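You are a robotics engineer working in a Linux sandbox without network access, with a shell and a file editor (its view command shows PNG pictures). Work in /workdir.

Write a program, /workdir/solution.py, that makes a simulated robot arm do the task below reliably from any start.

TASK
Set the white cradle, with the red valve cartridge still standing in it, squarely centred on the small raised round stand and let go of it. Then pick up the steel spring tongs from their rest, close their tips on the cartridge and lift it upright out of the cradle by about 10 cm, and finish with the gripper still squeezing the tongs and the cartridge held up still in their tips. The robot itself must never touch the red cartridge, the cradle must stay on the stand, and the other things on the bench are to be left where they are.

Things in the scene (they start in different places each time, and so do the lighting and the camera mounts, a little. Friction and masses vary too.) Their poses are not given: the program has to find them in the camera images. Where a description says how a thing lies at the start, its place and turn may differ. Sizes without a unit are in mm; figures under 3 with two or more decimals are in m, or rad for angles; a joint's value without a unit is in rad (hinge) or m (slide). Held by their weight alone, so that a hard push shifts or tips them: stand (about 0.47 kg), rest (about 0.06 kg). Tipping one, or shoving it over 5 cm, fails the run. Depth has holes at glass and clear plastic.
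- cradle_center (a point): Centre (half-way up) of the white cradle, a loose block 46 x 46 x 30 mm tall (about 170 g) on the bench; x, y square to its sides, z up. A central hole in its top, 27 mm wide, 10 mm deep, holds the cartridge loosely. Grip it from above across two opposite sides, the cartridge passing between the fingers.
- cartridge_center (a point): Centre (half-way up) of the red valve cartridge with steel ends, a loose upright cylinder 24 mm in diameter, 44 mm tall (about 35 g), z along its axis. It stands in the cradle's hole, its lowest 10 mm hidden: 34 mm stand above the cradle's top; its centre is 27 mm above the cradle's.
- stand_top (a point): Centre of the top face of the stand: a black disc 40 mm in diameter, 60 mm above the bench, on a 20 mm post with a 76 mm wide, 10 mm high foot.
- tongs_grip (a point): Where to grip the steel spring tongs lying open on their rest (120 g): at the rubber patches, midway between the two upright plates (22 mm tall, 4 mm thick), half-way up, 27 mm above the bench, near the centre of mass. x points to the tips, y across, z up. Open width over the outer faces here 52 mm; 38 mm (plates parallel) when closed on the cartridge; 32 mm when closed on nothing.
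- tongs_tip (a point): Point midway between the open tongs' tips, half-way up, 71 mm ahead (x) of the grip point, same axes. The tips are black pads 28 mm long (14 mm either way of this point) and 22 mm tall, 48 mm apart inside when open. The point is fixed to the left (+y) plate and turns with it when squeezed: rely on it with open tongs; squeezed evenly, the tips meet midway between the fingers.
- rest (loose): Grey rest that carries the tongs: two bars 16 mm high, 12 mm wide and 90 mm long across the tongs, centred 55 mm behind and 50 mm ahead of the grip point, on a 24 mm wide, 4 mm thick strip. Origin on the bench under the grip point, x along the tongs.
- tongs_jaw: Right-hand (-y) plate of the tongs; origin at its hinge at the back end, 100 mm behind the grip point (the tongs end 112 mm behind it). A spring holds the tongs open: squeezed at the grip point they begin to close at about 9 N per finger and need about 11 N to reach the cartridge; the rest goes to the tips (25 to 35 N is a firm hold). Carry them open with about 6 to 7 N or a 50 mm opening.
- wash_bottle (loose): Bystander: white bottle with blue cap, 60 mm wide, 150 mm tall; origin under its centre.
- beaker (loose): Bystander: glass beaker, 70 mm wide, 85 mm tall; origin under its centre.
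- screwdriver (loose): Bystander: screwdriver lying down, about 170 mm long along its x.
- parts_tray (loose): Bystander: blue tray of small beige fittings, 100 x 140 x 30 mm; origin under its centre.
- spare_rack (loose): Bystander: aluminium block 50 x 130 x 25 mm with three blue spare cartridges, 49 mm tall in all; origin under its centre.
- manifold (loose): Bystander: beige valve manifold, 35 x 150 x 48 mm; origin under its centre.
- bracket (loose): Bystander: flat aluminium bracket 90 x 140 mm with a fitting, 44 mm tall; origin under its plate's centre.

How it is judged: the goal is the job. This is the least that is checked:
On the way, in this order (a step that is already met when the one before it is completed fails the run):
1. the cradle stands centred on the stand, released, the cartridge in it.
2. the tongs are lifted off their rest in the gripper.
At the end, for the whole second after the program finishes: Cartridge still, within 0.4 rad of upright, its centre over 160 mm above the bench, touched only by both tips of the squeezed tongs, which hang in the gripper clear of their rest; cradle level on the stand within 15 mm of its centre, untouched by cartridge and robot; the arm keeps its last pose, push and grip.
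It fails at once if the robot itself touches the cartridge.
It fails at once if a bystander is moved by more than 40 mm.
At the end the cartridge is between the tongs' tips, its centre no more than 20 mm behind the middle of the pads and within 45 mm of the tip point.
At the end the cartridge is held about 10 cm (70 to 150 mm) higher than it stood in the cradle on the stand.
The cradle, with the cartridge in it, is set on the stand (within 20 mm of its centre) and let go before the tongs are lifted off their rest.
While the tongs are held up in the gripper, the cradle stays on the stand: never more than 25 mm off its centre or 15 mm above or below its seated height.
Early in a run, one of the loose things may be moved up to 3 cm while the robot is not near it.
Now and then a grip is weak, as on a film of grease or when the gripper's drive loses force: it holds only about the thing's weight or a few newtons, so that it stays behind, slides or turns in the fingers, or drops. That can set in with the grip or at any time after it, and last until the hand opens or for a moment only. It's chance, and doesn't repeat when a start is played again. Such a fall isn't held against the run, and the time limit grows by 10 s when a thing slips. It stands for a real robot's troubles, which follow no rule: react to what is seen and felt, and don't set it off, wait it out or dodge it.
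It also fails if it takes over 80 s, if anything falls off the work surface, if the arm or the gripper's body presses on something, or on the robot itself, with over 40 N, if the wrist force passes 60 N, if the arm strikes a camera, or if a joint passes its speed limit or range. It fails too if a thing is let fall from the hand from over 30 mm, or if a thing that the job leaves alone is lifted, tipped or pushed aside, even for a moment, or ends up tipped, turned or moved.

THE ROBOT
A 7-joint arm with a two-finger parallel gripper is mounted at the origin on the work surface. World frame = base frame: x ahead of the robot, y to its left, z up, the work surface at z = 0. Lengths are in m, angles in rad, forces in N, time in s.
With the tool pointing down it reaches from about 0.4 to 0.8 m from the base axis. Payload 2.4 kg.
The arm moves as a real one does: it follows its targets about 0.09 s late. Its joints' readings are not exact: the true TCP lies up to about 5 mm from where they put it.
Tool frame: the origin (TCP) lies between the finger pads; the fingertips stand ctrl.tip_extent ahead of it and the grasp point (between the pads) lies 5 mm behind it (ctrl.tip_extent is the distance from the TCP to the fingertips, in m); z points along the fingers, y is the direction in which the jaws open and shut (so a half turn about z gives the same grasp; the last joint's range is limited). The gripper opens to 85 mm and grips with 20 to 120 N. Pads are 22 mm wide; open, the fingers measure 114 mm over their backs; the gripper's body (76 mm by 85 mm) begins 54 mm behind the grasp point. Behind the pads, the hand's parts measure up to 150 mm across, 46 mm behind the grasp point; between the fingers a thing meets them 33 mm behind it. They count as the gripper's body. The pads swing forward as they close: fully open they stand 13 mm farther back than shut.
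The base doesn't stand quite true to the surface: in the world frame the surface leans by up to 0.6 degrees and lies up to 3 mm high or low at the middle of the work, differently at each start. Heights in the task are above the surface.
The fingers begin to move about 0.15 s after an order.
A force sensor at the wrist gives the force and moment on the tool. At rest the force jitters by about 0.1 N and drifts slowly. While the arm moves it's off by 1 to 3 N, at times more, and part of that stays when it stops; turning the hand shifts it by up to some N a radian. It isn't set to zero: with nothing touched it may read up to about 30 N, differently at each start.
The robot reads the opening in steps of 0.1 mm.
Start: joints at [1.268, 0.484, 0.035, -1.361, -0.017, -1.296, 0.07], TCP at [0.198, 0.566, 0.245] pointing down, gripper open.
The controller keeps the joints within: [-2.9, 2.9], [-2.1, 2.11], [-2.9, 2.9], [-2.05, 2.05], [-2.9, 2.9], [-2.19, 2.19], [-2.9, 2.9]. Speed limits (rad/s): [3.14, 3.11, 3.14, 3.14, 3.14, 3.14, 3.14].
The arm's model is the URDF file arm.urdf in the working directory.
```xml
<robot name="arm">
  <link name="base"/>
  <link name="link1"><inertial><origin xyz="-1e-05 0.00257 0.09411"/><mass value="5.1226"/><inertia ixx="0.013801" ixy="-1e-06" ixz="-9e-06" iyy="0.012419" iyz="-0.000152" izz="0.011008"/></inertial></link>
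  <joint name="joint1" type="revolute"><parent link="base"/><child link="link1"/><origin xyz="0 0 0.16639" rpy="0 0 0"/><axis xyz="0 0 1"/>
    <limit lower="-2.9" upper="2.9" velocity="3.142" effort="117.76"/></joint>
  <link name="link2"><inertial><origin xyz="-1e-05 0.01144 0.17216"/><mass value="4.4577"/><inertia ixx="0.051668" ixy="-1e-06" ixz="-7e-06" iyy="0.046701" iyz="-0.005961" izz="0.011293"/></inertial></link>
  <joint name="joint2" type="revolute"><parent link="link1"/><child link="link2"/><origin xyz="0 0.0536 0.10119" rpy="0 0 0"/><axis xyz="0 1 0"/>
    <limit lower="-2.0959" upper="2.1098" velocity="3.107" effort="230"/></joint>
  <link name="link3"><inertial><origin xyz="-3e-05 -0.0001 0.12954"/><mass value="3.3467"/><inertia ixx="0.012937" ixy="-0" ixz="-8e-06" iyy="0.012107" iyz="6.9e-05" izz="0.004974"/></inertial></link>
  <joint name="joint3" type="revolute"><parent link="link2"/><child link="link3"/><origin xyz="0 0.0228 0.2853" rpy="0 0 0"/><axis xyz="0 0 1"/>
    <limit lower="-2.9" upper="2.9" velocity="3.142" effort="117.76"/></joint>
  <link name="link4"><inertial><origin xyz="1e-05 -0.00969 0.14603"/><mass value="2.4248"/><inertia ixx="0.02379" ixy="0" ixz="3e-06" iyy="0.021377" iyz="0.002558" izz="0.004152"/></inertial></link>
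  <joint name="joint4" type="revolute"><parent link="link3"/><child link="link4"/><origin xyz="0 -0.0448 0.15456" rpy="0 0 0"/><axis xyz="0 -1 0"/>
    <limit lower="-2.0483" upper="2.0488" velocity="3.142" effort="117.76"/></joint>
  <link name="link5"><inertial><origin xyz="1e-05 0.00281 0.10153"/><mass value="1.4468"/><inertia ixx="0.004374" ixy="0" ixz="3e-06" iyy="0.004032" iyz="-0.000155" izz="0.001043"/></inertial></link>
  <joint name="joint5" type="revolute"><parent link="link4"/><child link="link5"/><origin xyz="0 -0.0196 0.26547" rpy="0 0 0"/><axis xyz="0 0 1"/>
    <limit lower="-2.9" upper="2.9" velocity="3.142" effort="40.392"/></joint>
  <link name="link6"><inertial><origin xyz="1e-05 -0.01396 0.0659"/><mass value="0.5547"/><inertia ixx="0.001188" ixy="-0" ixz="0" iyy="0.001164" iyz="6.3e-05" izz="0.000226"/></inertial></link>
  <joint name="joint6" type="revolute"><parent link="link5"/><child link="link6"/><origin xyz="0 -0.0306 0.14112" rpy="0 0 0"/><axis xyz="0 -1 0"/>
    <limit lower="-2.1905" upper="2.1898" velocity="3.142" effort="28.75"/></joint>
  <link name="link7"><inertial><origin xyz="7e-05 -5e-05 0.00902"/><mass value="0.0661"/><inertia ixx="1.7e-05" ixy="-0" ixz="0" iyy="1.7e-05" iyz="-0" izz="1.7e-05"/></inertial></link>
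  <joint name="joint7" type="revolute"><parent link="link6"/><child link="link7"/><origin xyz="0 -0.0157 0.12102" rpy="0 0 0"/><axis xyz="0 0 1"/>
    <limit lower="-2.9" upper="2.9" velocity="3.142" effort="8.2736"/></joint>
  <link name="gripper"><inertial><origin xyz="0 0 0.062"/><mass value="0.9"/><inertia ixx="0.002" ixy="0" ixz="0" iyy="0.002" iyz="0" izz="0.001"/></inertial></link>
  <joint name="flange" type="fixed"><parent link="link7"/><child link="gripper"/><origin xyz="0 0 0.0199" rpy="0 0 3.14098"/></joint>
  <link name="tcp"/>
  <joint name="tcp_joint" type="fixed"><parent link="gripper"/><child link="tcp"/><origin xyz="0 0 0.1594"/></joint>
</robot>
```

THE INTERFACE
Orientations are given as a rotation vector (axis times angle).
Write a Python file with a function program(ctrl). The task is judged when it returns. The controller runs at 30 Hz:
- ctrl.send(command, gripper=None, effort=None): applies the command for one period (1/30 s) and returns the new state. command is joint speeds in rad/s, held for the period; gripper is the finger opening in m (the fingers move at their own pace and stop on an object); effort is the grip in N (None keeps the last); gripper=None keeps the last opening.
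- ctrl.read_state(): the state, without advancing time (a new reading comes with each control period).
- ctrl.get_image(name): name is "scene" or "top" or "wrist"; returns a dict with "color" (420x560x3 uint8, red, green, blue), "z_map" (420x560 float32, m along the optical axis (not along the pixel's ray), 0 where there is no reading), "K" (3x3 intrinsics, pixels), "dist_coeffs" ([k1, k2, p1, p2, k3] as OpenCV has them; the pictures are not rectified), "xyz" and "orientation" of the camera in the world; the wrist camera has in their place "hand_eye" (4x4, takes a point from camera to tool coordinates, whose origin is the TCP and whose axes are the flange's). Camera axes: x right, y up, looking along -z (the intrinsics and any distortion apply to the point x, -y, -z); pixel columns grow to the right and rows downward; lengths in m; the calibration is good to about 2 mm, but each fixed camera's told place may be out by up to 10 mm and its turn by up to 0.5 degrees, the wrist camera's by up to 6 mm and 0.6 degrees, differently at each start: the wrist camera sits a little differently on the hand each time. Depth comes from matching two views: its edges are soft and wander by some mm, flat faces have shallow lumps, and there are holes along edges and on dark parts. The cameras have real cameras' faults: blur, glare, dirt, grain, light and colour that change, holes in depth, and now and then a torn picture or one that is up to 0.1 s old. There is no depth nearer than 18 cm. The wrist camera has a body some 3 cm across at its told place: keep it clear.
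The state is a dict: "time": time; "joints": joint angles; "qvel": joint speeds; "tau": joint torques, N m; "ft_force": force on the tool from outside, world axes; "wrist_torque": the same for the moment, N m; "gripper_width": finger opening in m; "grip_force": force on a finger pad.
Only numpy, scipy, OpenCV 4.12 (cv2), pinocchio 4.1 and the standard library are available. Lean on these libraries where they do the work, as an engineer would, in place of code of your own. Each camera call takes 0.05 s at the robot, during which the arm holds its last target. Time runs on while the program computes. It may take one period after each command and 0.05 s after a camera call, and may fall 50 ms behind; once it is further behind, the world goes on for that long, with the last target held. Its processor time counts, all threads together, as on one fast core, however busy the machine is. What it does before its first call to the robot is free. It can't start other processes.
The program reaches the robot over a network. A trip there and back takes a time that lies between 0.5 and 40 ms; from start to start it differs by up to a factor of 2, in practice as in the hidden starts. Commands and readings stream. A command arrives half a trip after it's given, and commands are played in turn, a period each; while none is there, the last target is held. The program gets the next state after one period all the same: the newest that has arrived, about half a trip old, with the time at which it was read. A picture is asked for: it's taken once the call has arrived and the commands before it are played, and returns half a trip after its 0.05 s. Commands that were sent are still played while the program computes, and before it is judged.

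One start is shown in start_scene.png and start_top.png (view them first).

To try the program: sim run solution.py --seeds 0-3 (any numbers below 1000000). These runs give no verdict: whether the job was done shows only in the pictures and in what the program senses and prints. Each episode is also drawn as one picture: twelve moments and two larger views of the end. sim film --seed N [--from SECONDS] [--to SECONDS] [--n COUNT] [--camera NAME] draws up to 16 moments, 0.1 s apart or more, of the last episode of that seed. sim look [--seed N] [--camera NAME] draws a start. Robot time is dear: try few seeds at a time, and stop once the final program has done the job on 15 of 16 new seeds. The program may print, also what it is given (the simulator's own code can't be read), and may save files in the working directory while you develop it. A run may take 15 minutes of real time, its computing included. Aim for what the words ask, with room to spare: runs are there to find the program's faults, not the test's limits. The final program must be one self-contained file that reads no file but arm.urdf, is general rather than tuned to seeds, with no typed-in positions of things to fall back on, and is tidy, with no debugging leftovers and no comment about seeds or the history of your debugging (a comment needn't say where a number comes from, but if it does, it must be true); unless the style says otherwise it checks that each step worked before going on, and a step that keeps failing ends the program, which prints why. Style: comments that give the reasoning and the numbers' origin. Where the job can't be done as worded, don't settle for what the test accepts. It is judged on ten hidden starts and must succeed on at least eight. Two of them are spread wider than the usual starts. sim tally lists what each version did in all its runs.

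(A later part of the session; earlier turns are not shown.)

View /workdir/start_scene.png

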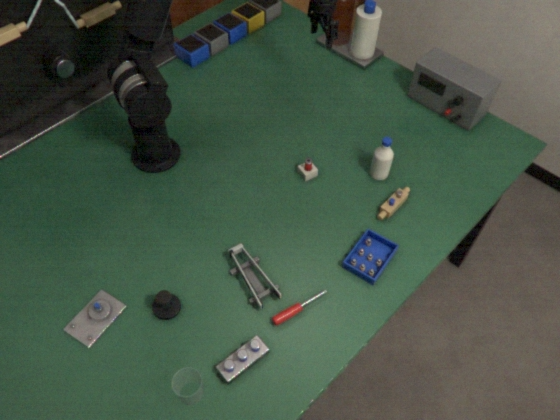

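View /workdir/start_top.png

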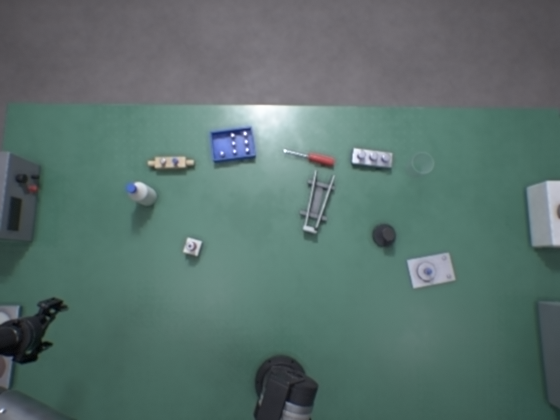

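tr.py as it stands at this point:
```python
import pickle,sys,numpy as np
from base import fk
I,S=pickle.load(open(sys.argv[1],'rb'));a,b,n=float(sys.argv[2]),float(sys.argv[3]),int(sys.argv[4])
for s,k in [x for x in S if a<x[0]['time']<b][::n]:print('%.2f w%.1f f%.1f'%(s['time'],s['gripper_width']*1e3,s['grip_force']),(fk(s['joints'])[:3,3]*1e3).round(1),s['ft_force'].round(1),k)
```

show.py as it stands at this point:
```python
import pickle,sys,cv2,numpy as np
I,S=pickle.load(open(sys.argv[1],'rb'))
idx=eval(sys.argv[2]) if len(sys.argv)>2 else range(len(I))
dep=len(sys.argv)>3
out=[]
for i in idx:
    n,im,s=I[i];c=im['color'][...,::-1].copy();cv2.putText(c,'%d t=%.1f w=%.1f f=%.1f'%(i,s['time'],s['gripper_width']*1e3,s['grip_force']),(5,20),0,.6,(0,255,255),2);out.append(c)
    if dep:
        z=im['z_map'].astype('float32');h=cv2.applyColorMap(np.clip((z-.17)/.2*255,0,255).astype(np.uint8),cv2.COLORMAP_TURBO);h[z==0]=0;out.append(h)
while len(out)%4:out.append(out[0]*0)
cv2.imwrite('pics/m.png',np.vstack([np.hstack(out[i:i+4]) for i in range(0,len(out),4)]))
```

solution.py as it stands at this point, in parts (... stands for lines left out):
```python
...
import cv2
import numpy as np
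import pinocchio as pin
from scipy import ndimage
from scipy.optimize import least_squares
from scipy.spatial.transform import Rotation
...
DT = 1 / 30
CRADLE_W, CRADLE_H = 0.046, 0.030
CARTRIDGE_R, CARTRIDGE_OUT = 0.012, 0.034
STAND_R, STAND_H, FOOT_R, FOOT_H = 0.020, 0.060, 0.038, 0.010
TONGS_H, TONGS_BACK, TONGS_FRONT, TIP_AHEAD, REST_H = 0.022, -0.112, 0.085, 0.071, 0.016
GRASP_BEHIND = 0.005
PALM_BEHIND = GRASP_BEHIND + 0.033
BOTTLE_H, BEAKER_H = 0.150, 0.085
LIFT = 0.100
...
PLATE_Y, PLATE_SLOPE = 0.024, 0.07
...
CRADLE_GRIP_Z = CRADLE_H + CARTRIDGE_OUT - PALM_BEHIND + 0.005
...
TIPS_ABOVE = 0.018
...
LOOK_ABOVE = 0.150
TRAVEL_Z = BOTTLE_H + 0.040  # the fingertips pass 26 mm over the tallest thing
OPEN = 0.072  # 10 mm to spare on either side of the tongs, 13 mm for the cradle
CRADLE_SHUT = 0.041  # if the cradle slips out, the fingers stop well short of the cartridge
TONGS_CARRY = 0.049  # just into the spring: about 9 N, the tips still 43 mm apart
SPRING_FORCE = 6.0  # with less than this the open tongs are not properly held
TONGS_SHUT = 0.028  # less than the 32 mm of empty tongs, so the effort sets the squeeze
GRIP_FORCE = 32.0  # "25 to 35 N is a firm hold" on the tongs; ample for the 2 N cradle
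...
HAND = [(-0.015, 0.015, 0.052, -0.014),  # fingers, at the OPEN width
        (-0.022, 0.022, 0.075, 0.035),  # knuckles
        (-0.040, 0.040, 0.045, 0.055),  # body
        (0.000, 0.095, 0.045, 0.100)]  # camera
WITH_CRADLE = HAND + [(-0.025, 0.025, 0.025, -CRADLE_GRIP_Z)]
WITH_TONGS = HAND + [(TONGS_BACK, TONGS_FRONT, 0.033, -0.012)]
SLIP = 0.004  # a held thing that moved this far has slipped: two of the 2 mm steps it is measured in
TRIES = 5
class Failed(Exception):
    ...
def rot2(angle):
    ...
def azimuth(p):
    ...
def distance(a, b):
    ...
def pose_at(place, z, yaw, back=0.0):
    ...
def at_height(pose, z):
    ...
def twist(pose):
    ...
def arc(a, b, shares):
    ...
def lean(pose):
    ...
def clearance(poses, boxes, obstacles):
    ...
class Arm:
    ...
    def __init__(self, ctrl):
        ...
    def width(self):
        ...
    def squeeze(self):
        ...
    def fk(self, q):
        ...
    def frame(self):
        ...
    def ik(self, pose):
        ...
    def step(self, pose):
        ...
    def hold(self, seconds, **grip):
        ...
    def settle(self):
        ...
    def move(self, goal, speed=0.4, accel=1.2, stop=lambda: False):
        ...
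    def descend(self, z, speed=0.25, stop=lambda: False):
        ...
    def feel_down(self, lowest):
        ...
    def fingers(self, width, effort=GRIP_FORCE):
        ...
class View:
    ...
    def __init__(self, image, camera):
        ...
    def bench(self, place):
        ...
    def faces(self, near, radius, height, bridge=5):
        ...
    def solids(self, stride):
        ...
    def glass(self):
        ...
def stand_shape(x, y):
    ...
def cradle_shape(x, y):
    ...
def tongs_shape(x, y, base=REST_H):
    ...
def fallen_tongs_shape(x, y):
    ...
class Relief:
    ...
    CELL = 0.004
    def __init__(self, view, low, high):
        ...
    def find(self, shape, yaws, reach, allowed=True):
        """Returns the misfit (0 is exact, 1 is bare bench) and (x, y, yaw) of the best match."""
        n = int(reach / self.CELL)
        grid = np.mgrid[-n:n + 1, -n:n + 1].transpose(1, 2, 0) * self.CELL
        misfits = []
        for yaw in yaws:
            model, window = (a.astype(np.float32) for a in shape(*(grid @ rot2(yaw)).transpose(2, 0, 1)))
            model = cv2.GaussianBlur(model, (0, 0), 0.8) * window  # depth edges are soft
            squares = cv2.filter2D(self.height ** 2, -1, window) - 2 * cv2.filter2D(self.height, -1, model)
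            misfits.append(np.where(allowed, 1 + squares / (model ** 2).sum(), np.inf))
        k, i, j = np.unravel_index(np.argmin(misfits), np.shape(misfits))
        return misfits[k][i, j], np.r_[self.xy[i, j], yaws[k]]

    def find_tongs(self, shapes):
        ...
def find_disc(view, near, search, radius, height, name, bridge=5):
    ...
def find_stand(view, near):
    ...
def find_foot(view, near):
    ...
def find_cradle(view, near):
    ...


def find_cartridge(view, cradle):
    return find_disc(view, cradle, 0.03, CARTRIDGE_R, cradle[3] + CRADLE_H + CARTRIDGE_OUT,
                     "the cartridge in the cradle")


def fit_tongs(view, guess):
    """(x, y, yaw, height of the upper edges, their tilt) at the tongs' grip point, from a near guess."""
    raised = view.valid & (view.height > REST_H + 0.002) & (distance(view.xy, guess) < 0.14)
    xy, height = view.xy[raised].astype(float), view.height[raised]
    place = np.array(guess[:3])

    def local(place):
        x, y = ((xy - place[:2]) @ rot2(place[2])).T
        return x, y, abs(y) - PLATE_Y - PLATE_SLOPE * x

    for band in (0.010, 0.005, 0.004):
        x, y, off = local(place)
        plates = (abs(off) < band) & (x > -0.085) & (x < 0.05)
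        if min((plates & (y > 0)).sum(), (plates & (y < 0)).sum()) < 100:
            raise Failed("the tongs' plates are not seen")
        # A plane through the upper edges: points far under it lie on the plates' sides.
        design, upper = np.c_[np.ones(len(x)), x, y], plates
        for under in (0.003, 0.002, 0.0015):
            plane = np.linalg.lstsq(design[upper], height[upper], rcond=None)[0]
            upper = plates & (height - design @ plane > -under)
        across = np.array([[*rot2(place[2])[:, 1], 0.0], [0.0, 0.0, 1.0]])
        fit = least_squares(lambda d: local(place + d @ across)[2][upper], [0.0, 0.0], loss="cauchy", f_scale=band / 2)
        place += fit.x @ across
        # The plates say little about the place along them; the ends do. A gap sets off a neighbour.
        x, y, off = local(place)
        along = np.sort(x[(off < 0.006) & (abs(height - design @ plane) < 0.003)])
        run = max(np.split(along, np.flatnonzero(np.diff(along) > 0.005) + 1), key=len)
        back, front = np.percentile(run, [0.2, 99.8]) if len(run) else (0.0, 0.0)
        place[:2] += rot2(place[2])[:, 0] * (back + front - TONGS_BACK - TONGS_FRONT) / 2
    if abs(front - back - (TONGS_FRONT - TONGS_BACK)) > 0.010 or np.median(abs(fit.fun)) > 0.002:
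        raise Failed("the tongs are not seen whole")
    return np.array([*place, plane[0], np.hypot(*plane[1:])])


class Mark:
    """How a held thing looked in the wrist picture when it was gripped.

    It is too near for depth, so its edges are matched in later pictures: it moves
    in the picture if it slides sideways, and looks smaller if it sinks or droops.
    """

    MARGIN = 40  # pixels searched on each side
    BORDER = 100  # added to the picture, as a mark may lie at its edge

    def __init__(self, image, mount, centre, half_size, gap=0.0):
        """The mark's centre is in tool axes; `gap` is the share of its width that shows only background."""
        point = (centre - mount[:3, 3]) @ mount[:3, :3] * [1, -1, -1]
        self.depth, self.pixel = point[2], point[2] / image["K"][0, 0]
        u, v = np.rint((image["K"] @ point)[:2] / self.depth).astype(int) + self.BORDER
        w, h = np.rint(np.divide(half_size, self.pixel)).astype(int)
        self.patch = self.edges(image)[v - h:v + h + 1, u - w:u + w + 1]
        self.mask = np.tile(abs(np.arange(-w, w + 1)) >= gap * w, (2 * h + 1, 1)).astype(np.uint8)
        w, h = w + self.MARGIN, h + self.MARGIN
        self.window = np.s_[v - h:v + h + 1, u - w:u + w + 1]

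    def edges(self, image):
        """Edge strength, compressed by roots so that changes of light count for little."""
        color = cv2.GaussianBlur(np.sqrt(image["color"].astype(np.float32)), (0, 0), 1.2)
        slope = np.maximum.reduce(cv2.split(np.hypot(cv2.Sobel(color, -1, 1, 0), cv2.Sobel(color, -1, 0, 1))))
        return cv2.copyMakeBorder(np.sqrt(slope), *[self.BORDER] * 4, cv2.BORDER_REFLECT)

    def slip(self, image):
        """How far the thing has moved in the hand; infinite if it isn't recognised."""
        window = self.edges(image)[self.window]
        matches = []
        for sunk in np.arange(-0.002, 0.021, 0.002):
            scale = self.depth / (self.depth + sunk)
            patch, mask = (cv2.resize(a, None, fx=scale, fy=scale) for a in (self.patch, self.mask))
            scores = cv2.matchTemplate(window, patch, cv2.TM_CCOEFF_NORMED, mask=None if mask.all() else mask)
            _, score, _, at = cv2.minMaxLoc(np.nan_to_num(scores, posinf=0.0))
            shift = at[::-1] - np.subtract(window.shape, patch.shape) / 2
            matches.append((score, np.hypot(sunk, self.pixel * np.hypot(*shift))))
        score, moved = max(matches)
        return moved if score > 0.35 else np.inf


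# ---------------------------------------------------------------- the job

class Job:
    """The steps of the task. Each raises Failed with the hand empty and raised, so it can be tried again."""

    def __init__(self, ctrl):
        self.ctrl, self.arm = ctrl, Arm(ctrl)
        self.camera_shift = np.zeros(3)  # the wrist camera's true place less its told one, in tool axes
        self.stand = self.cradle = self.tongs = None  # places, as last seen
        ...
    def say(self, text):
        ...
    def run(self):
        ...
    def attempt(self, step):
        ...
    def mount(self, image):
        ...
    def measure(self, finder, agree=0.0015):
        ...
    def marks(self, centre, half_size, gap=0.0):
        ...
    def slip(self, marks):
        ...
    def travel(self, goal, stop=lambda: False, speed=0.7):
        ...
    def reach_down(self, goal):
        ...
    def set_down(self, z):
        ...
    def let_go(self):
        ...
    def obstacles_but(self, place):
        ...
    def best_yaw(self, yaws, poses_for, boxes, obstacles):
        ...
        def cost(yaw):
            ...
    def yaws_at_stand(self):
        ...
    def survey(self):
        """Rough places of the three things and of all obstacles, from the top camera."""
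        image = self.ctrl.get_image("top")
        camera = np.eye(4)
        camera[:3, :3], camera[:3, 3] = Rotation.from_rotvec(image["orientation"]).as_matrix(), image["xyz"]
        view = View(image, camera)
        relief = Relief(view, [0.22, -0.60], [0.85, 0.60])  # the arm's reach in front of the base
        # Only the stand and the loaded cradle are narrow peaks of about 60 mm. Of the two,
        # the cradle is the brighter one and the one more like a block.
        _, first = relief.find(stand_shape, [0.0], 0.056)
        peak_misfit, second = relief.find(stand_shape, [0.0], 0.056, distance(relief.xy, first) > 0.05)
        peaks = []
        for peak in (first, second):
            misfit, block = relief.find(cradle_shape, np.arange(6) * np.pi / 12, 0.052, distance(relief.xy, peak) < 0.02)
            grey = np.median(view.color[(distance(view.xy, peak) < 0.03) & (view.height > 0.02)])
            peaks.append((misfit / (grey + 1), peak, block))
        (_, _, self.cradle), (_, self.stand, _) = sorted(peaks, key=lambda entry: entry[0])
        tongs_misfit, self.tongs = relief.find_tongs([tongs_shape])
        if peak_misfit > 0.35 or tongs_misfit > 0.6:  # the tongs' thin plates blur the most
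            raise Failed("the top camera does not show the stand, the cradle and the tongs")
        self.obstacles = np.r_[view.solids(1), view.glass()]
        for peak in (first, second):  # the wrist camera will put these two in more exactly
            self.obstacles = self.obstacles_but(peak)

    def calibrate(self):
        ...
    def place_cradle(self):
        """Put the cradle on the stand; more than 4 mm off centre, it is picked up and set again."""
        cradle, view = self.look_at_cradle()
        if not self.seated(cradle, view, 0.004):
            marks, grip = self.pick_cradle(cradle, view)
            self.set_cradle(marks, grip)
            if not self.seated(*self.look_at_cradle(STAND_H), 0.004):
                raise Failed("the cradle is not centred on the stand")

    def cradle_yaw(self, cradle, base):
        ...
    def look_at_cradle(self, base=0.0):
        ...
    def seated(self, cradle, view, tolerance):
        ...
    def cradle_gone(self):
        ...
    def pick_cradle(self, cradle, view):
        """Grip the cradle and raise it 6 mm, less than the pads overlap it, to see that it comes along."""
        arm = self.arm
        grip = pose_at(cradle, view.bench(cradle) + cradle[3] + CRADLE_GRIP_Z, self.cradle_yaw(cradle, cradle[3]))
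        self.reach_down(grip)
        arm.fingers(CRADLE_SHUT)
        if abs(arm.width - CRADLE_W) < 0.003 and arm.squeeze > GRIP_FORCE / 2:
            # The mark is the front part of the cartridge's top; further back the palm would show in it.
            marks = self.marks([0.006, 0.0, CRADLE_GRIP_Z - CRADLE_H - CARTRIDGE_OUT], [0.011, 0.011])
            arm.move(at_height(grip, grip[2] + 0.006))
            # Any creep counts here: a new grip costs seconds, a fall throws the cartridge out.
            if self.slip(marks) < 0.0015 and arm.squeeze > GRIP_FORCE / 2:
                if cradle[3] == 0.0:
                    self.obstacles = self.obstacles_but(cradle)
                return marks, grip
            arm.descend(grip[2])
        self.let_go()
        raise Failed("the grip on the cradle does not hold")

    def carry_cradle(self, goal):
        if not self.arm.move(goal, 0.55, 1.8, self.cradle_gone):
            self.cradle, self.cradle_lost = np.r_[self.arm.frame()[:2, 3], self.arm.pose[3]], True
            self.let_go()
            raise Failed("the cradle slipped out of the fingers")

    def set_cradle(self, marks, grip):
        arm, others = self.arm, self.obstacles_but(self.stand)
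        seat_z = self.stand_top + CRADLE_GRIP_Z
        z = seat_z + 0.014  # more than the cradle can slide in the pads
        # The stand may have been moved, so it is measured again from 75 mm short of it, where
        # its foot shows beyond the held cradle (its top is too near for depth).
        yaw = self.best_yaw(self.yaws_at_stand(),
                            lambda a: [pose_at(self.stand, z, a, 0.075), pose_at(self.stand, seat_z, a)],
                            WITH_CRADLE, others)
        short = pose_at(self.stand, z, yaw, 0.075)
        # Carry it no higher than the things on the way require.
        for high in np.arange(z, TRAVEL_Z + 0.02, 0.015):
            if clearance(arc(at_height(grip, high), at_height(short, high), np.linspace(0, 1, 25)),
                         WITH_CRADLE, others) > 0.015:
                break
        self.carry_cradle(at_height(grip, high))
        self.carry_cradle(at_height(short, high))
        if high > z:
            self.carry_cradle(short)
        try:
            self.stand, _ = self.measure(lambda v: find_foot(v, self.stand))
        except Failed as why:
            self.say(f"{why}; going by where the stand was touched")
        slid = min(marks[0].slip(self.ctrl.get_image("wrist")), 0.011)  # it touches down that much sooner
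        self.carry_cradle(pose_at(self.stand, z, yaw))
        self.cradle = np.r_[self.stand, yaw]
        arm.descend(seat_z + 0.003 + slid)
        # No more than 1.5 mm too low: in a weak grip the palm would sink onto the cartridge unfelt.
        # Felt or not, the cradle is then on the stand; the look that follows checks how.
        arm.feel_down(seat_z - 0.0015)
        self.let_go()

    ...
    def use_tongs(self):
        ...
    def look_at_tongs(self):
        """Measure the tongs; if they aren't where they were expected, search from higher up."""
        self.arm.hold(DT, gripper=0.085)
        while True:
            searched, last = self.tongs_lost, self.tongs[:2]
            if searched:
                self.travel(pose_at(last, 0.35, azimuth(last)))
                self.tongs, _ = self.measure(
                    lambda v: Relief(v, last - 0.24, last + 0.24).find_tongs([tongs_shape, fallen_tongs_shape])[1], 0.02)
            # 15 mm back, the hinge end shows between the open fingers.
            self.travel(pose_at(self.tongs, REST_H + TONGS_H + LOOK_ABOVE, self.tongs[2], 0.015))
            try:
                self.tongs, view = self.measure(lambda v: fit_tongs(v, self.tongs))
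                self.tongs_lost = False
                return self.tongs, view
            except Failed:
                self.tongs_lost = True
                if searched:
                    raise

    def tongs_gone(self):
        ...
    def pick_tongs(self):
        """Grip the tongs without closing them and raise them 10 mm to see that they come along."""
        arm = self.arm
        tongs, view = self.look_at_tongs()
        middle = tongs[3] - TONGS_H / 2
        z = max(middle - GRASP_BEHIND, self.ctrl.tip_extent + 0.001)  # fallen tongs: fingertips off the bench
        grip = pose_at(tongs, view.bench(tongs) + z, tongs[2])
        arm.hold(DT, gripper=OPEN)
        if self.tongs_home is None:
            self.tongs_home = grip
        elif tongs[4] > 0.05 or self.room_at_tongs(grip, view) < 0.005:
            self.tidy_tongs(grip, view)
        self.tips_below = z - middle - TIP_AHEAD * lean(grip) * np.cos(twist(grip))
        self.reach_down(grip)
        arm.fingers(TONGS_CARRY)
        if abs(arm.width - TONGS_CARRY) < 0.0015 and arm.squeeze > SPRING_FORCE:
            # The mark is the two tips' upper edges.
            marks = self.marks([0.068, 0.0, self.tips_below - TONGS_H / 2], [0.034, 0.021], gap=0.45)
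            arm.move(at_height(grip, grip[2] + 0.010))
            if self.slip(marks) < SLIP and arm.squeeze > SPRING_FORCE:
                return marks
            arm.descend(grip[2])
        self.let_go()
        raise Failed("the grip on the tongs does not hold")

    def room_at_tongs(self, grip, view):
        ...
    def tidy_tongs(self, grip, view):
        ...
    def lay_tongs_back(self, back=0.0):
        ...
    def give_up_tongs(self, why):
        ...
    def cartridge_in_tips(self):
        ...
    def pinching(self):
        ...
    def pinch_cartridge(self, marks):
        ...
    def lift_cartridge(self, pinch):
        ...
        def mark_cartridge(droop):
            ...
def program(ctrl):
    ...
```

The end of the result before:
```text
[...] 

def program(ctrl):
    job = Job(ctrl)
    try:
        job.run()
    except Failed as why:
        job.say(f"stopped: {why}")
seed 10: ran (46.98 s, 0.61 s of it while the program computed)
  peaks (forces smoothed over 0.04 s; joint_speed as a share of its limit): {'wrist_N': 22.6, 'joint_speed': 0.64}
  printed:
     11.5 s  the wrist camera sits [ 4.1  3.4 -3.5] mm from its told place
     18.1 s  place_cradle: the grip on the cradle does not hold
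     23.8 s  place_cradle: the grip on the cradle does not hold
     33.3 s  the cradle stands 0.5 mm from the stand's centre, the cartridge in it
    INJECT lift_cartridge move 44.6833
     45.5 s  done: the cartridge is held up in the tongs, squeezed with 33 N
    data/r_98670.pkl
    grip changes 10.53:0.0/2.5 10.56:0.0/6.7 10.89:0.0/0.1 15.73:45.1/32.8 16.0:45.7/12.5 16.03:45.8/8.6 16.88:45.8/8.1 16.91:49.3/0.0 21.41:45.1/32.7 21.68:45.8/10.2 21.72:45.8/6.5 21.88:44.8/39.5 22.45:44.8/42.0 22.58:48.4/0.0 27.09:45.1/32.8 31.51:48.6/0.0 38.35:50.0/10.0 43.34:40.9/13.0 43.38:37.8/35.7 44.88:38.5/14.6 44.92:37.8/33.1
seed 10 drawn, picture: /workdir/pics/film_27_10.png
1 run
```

```bash
cd /workdir; python tr.py data/r_98670.pkl 15.6 16.9 1;echo; python tr.py data/r_98670.pkl 21.3 22.5 1; python show.py data/r_98670.pkl "[11,13,14,17,19,20,23,25]"
```

View /workdir/pics/m.png

```text
15.63 w59.0 f0.0 [557.9  41.4  34.6] [ 3.5 19.3 11.1] {'gripper': 0.041, 'effort': 32.0}
15.67 w54.2 f0.0 [557.9  41.4  34.6] [ 3.9 19.3 11.3] {'gripper': 0.041, 'effort': 32.0}
15.70 w49.1 f0.0 [557.9  41.4  34.6] [ 3.9 19.4 11.2] {}
15.73 w45.1 f32.8 [558.2  41.4  34.8] [ 2.3 19.6 15.8] {}
15.77 w45.1 f33.9 [558.2  41.4  34.8] [ 4.4 19.8 12.4] {}
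15.80 w45.1 f34.0 [558.2  41.3  34.8] [ 3.7 19.8 12.7] {}
15.83 w45.1 f34.0 [558.2  41.3  34.8] [ 3.7 19.9 13.1] {}
16.00 w45.7 f12.5 [558.1  41.3  34.8] [ 3.7 19.4 10.4] {}
16.03 w45.8 f8.6 [558.2  41.3  34.8] [ 3.6 19.4 11.1] {}
16.07 w45.8 f8.0 [558.2  41.3  34.8] [ 3.9 19.1 10.4] {}
16.10 w45.8 f7.7 [558.2  41.3  35.1] [ 4.6 18.8 10.4] {}
16.13 w45.8 f7.4 [557.9  41.3  35.9] [ 4.2 19.1 10.3] {}
16.17 w45.8 f7.0 [557.6  41.2  37.2] [ 4.5 18.8 10.3] {}
16.20 w45.8 f6.4 [557.6  41.2  38.6] [ 3.7 19.2 10.8] {}
16.23 w45.8 f5.9 [557.8  41.2  40. ] [ 3.9 19.4 12.2] {}
16.27 w45.8 f5.5 [558.2  41.2  40.9] [ 3.5 19.2 11.3] {}
16.30 w45.8 f5.2 [558.6  41.2  41.4] [ 3.7 19.8 10.9] {}
16.33 w45.8 f5.1 [558.6  41.2  41.6] [ 3.9 19.4 10.8] {}
16.37 w45.8 f6.4 [558.6  41.2  41.6] [ 3.6 19.6 11.2] {}
16.54 w45.7 f7.6 [558.6  41.3  41.6] [ 3.8 19.3 10.6] {}
16.57 w45.7 f7.6 [558.6  41.3  41.6] [ 3.9 19.1 10.5] {}
16.61 w45.7 f7.6 [558.6  41.3  41.6] [ 3.8 19.4 10.9] {}
16.64 w45.7 f7.8 [558.6  41.3  41.4] [ 3.7 19.3 12.8] {}
16.68 w45.7 f8.2 [558.8  41.4  40.8] [ 2.7 20.1 13.2] {}
16.71 w45.7 f9.0 [559.2  41.5  39.7] [ 3.  20.1 12.9] {}
16.74 w45.7 f9.8 [559.4  41.5  38.4] [ 3.4 20.1 12.7] {'gripper': 0.072, 'effort': 32.0}
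16.77 w45.7 f10.5 [559.5  41.6  37.2] [ 3.1 19.9 12. ] {'gripper': 0.072, 'effort': 32.0}
16.81 w45.7 f10.9 [559.5  41.6  36.4] [ 3.9 20.  12.1] {'gripper': 0.072, 'effort': 32.0}
16.84 w45.7 f11.1 [559.5  41.6  36. ] [ 3.9 19.4 12.3] {'gripper': 0.072, 'effort': 32.0}
16.88 w45.8 f8.1 [559.5  41.5  35.8] [ 4.3 19.1 12. ] {'gripper': 0.072, 'effort': 32.0}

21.31 w59.0 f0.0 [559.1  41.2  34.7] [ 3.7 19.3 11.1] {'gripper': 0.041, 'effort': 32.0}
21.34 w54.2 f0.0 [559.1  41.2  34.7] [ 3.8 19.4 11.4] {'gripper': 0.041, 'effort': 32.0}
21.38 w49.1 f0.0 [559.1  41.2  34.7] [ 3.6 19.2 11.1] {}
21.41 w45.1 f32.7 [559.3  41.2  35. ] [ 1.7 19.6 16.2] {}
21.44 w45.1 f34.0 [559.3  41.2  35. ] [ 4.  20.3 13.2] {}
21.48 w45.1 f34.1 [559.4  41.2  35. ] [ 3.8 19.9 13.7] {}
21.51 w45.1 f34.1 [559.4  41.2  35. ] [ 3.6 19.7 14.5] {}
21.68 w45.8 f10.2 [559.3  41.1  35. ] [ 3.5 19.8 10.3] {}
21.72 w45.8 f6.5 [559.3  41.1  35. ] [ 4.1 19.2 11.4] {}
21.75 w45.8 f6.3 [559.3  41.1  35. ] [ 4.1 19.3 10.3] {}
21.78 w45.8 f5.9 [559.3  41.2  35.2] [ 4.1 19.2  9.7] {}
21.82 w45.8 f5.7 [559.1  41.1  35.9] [ 4.1 19.1  9.5] {}
21.85 w45.8 f5.3 [558.8  41.   37.1] [ 4.  19.3 10.4] {}
21.88 w44.8 f39.5 [558.7  41.   38.5] [ 2.9 18.9  9.5] {}
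21.92 w44.8 f39.5 [558.9  41.   39.8] [ 3.5 18.6  9.8] {}
21.95 w44.8 f39.5 [559.3  41.   40.6] [ 4.1 18.8  9.7] {}
21.98 w44.8 f39.5 [559.5  41.   41.1] [ 3.4 19.   9.5] {}
22.02 w44.8 f39.5 [559.6  41.1  41.3] [ 3.9 19.3  8.9] {}
22.05 w44.8 f39.5 [559.6  41.1  41.3] [ 3.6 19.1  8.9] {}
22.22 w44.8 f39.5 [559.4  41.2  41.3] [ 3.5 19.2  9. ] {}
22.25 w44.8 f39.5 [559.4  41.2  41.3] [ 3.6 19.3  9.1] {}
22.28 w44.8 f39.5 [559.5  41.2  41.3] [ 3.9 19.4  9.2] {}
22.32 w44.8 f39.5 [559.5  41.2  41.3] [ 3.7 19.3 10. ] {}
22.35 w44.8 f39.5 [559.7  41.2  40.7] [ 3.5 19.4 10.6] {}
22.38 w44.8 f39.5 [560.2  41.3  39.6] [ 3.5 19.8  9.9] {}
22.42 w44.8 f39.5 [560.5  41.4  38.3] [ 4.1 19.4  9. ] {'gripper': 0.072, 'effort': 32.0}
22.45 w44.8 f42.0 [560.6  41.4  37.3] [ 2.3 19.4 30.4] {'gripper': 0.072, 'effort': 32.0}
22.48 w44.8 f42.8 [560.6  41.4  37.2] [-0.4 19.8 39.7] {'gripper': 0.072, 'effort': 32.0}
```

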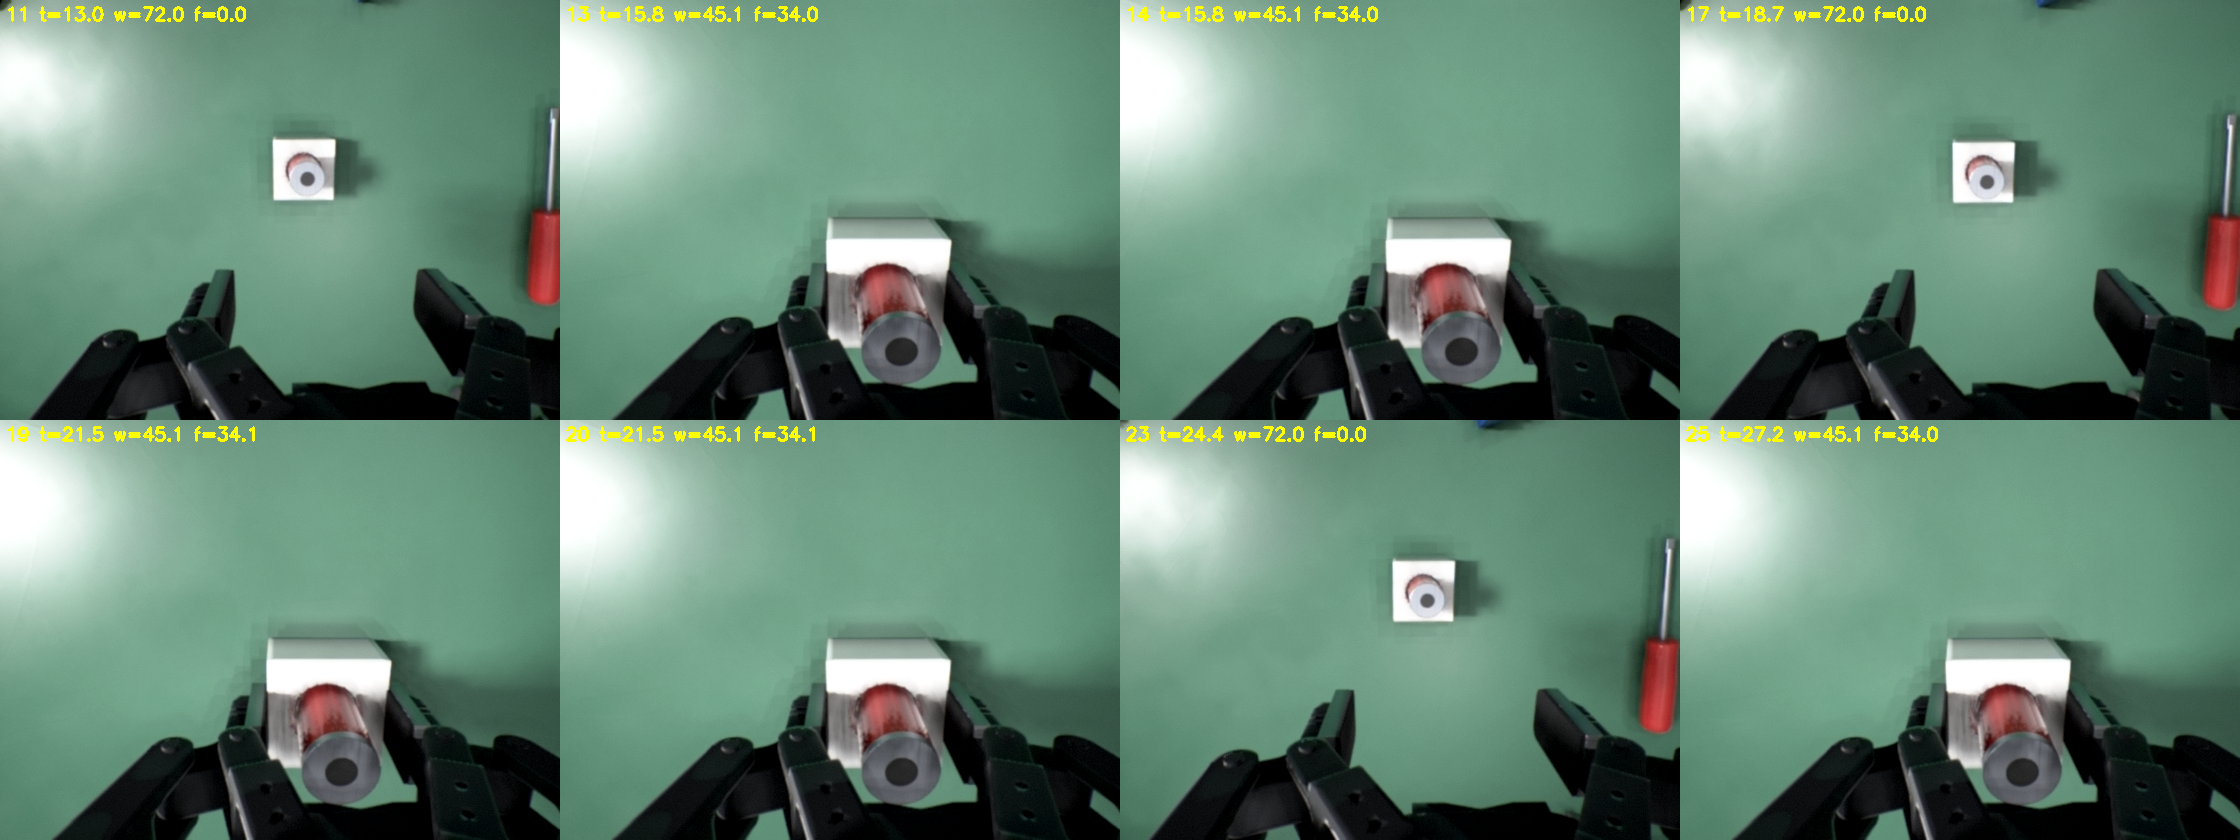

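```bash
cd /workdir; python - <<'E'
s=open('solution.py').read()
def rep(a,b):
    global s
    assert s.count(a)==1,(s.count(a),a)
    s=s.replace(a,b)
assert s.count("            arm.descend(grip[2])\n")==2
s=s.replace("            arm.descend(grip[2])\n","            arm.feel_down(grip[2])\n")
rep('''        slid = min(marks[0].slip(self.ctrl.get_image("wrist")), 0.011)  # it touches down that much sooner
''','')
rep('''        arm.descend(seat_z + 0.003 + slid)
        # No more than 1.5 mm too low: in a weak grip the palm would sink onto the cartridge unfelt.
        # Felt or not, the cradle is then on the stand; the look that follows checks how.
''','''        # All the way by touch, since the cradle may have slid. But no more than 1.5 mm too low:
        # in a weak grip the palm would sink onto the cartridge unfelt. Felt or not, the cradle
        # is then on the stand, and the look that follows checks how.
''')
rep("def set_cradle(self, marks, grip):","def set_cradle(self, grip):")
rep('''            marks, grip = self.pick_cradle(cradle, view)
            self.set_cradle(marks, grip)
''','''            self.set_cradle(self.pick_cradle(cradle, view))
''')
rep("return marks, grip","return grip")
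rep('''            misfit, block = relief.find(cradle_shape, np.arange(6) * np.pi / 12, 0.052, distance(relief.xy, peak) < 0.02)
''','''            there = distance(relief.xy, peak) < 0.02
            misfit, block = relief.find(cradle_shape, np.arange(6) * np.pi / 12, 0.052, there)
''')
rep('''                self.tongs, _ = self.measure(
                    lambda v: Relief(v, last - 0.24, last + 0.24).find_tongs([tongs_shape, fallen_tongs_shape])[1], 0.02)
''','''                self.tongs, _ = self.measure(lambda v: search_tongs(v, last), agree=0.02)
''')
rep('''def fit_tongs(view, guess):''','''def search_tongs(view, near):
    """Rough (x, y, yaw) of tongs that may have fallen, onto their rest or onto the bench."""
    return Relief(view, near - 0.24, near + 0.24).find_tongs([tongs_shape, fallen_tongs_shape])[1]


def fit_tongs(view, guess):''')
rep('''"""The steps of the task. Each raises Failed with the hand empty and raised, so it can be tried again."""''','''"""The steps of the task. One that goes wrong puts down its load and raises Failed, to be tried again."""''')
rep('''        """Returns the misfit (0 is exact, 1 is bare bench) and (x, y, yaw) of the best match."""''','''        """The misfit (0 is exact, 1 is bare bench) and (x, y, yaw) of the best match; `reach` bounds the shape."""''')
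open('solution.py','w').write(s)
E
awk 'length>120' solution.py; sim run solution.py --seeds 100-107
```

```text
seed 100: ran (38.64 s, 1.19 s of it while the program computed)
  peaks (forces smoothed over 0.04 s; joint_speed as a share of its limit): {'wrist_N': 15.14, 'joint_speed': 0.64}
  printed:
     11.6 s  the wrist camera sits [ 4.7 -2.4  0.1] mm from its told place
     23.3 s  the cradle stands 1.0 mm from the stand's centre, the cartridge in it
     37.3 s  done: the cartridge is held up in the tongs, squeezed with 36 N
seed 101: ran (34.63 s, 0.57 s of it while the program computed)
  peaks (forces smoothed over 0.04 s; joint_speed as a share of its limit): {'wrist_N': 12.51, 'joint_speed': 0.64}
  printed:
     11.4 s  the wrist camera sits [ 2.9 -1.9  2. ] mm from its told place
     23.1 s  the cradle stands 1.5 mm from the stand's centre, the cartridge in it
     33.3 s  done: the cartridge is held up in the tongs, squeezed with 37 N
seed 102: ran (35.58 s, 0.55 s of it while the program computed)
  peaks (forces smoothed over 0.04 s; joint_speed as a share of its limit): {'wrist_N': 13.09, 'joint_speed': 0.66}
  printed:
     10.2 s  the wrist camera sits [-1.9 -1.8 -6. ] mm from its told place
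     23.3 s  the cradle stands 0.4 mm from the stand's centre, the cartridge in it
     34.2 s  done: the cartridge is held up in the tongs, squeezed with 36 N
seed 103: ran (38.53 s, 1.23 s of it while the program computed)
  peaks (forces smoothed over 0.04 s; joint_speed as a share of its limit): {'wrist_N': 13.9, 'joint_speed': 0.64}
  printed:
     10.3 s  the wrist camera sits [ 3.2 -4.7 -1. ] mm from its told place
     21.9 s  the cradle stands 2.3 mm from the stand's centre, the cartridge in it
     37.2 s  done: the cartridge is held up in the tongs, squeezed with 36 N
seed 104: ran (33.76 s, 0.57 s of it while the program computed)
  peaks (forces smoothed over 0.04 s; joint_speed as a share of its limit): {'wrist_N': 16.53, 'joint_speed': 0.64}
  printed:
     10.8 s  the wrist camera sits [ 2.9 -0.5  1.1] mm from its told place
     21.3 s  the cradle stands 0.4 mm from the stand's centre, the cartridge in it
     32.4 s  done: the cartridge is held up in the tongs, squeezed with 36 N
seed 105: ran (34.67 s, 0.59 s of it while the program computed)
  peaks (forces smoothed over 0.04 s; joint_speed as a share of its limit): {'wrist_N': 11.4, 'joint_speed': 0.64}
  printed:
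      9.1 s  the wrist camera sits [-0.8 -6.4  0.4] mm from its told place
     22.7 s  the cradle stands 0.5 mm from the stand's centre, the cartridge in it
     33.3 s  done: the cartridge is held up in the tongs, squeezed with 35 N
seed 106: ran (33.42 s, 0.64 s of it while the program computed)
  peaks (forces smoothed over 0.04 s; joint_speed as a share of its limit): {'wrist_N': 10.76, 'joint_speed': 0.64}
  printed:
     10.1 s  the wrist camera sits [ 0.  -1.6  1.2] mm from its told place
     21.0 s  the cradle stands 0.2 mm from the stand's centre, the cartridge in it
     32.0 s  done: the cartridge is held up in the tongs, squeezed with 37 N
seed 107: ran (33.96 s, 0.58 s of it while the program computed)
  peaks (forces smoothed over 0.04 s; joint_speed as a share of its limit): {'wrist_N': 17.23, 'joint_speed': 0.64}
  printed:
     10.7 s  the wrist camera sits [-0.8 -2.1 -1.8] mm from its told place
     22.5 s  the cradle stands 0.1 mm from the stand's centre, the cartridge in it
     32.6 s  done: the cartridge is held up in the tongs, squeezed with 36 N
seed 100 drawn, picture: /workdir/pics/film_35_100.png
seed 101 drawn, picture: /workdir/pics/film_35_101.png
seed 102 drawn, picture: /workdir/pics/film_35_102.png
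seed 103 drawn, picture: /workdir/pics/film_35_103.png
seed 104 drawn, picture: /workdir/pics/film_35_104.png
seed 105 drawn, picture: /workdir/pics/film_35_105.png
seed 106 drawn, picture: /workdir/pics/film_35_106.png
seed 107 drawn, picture: /workdir/pics/film_35_107.png
8 run
```

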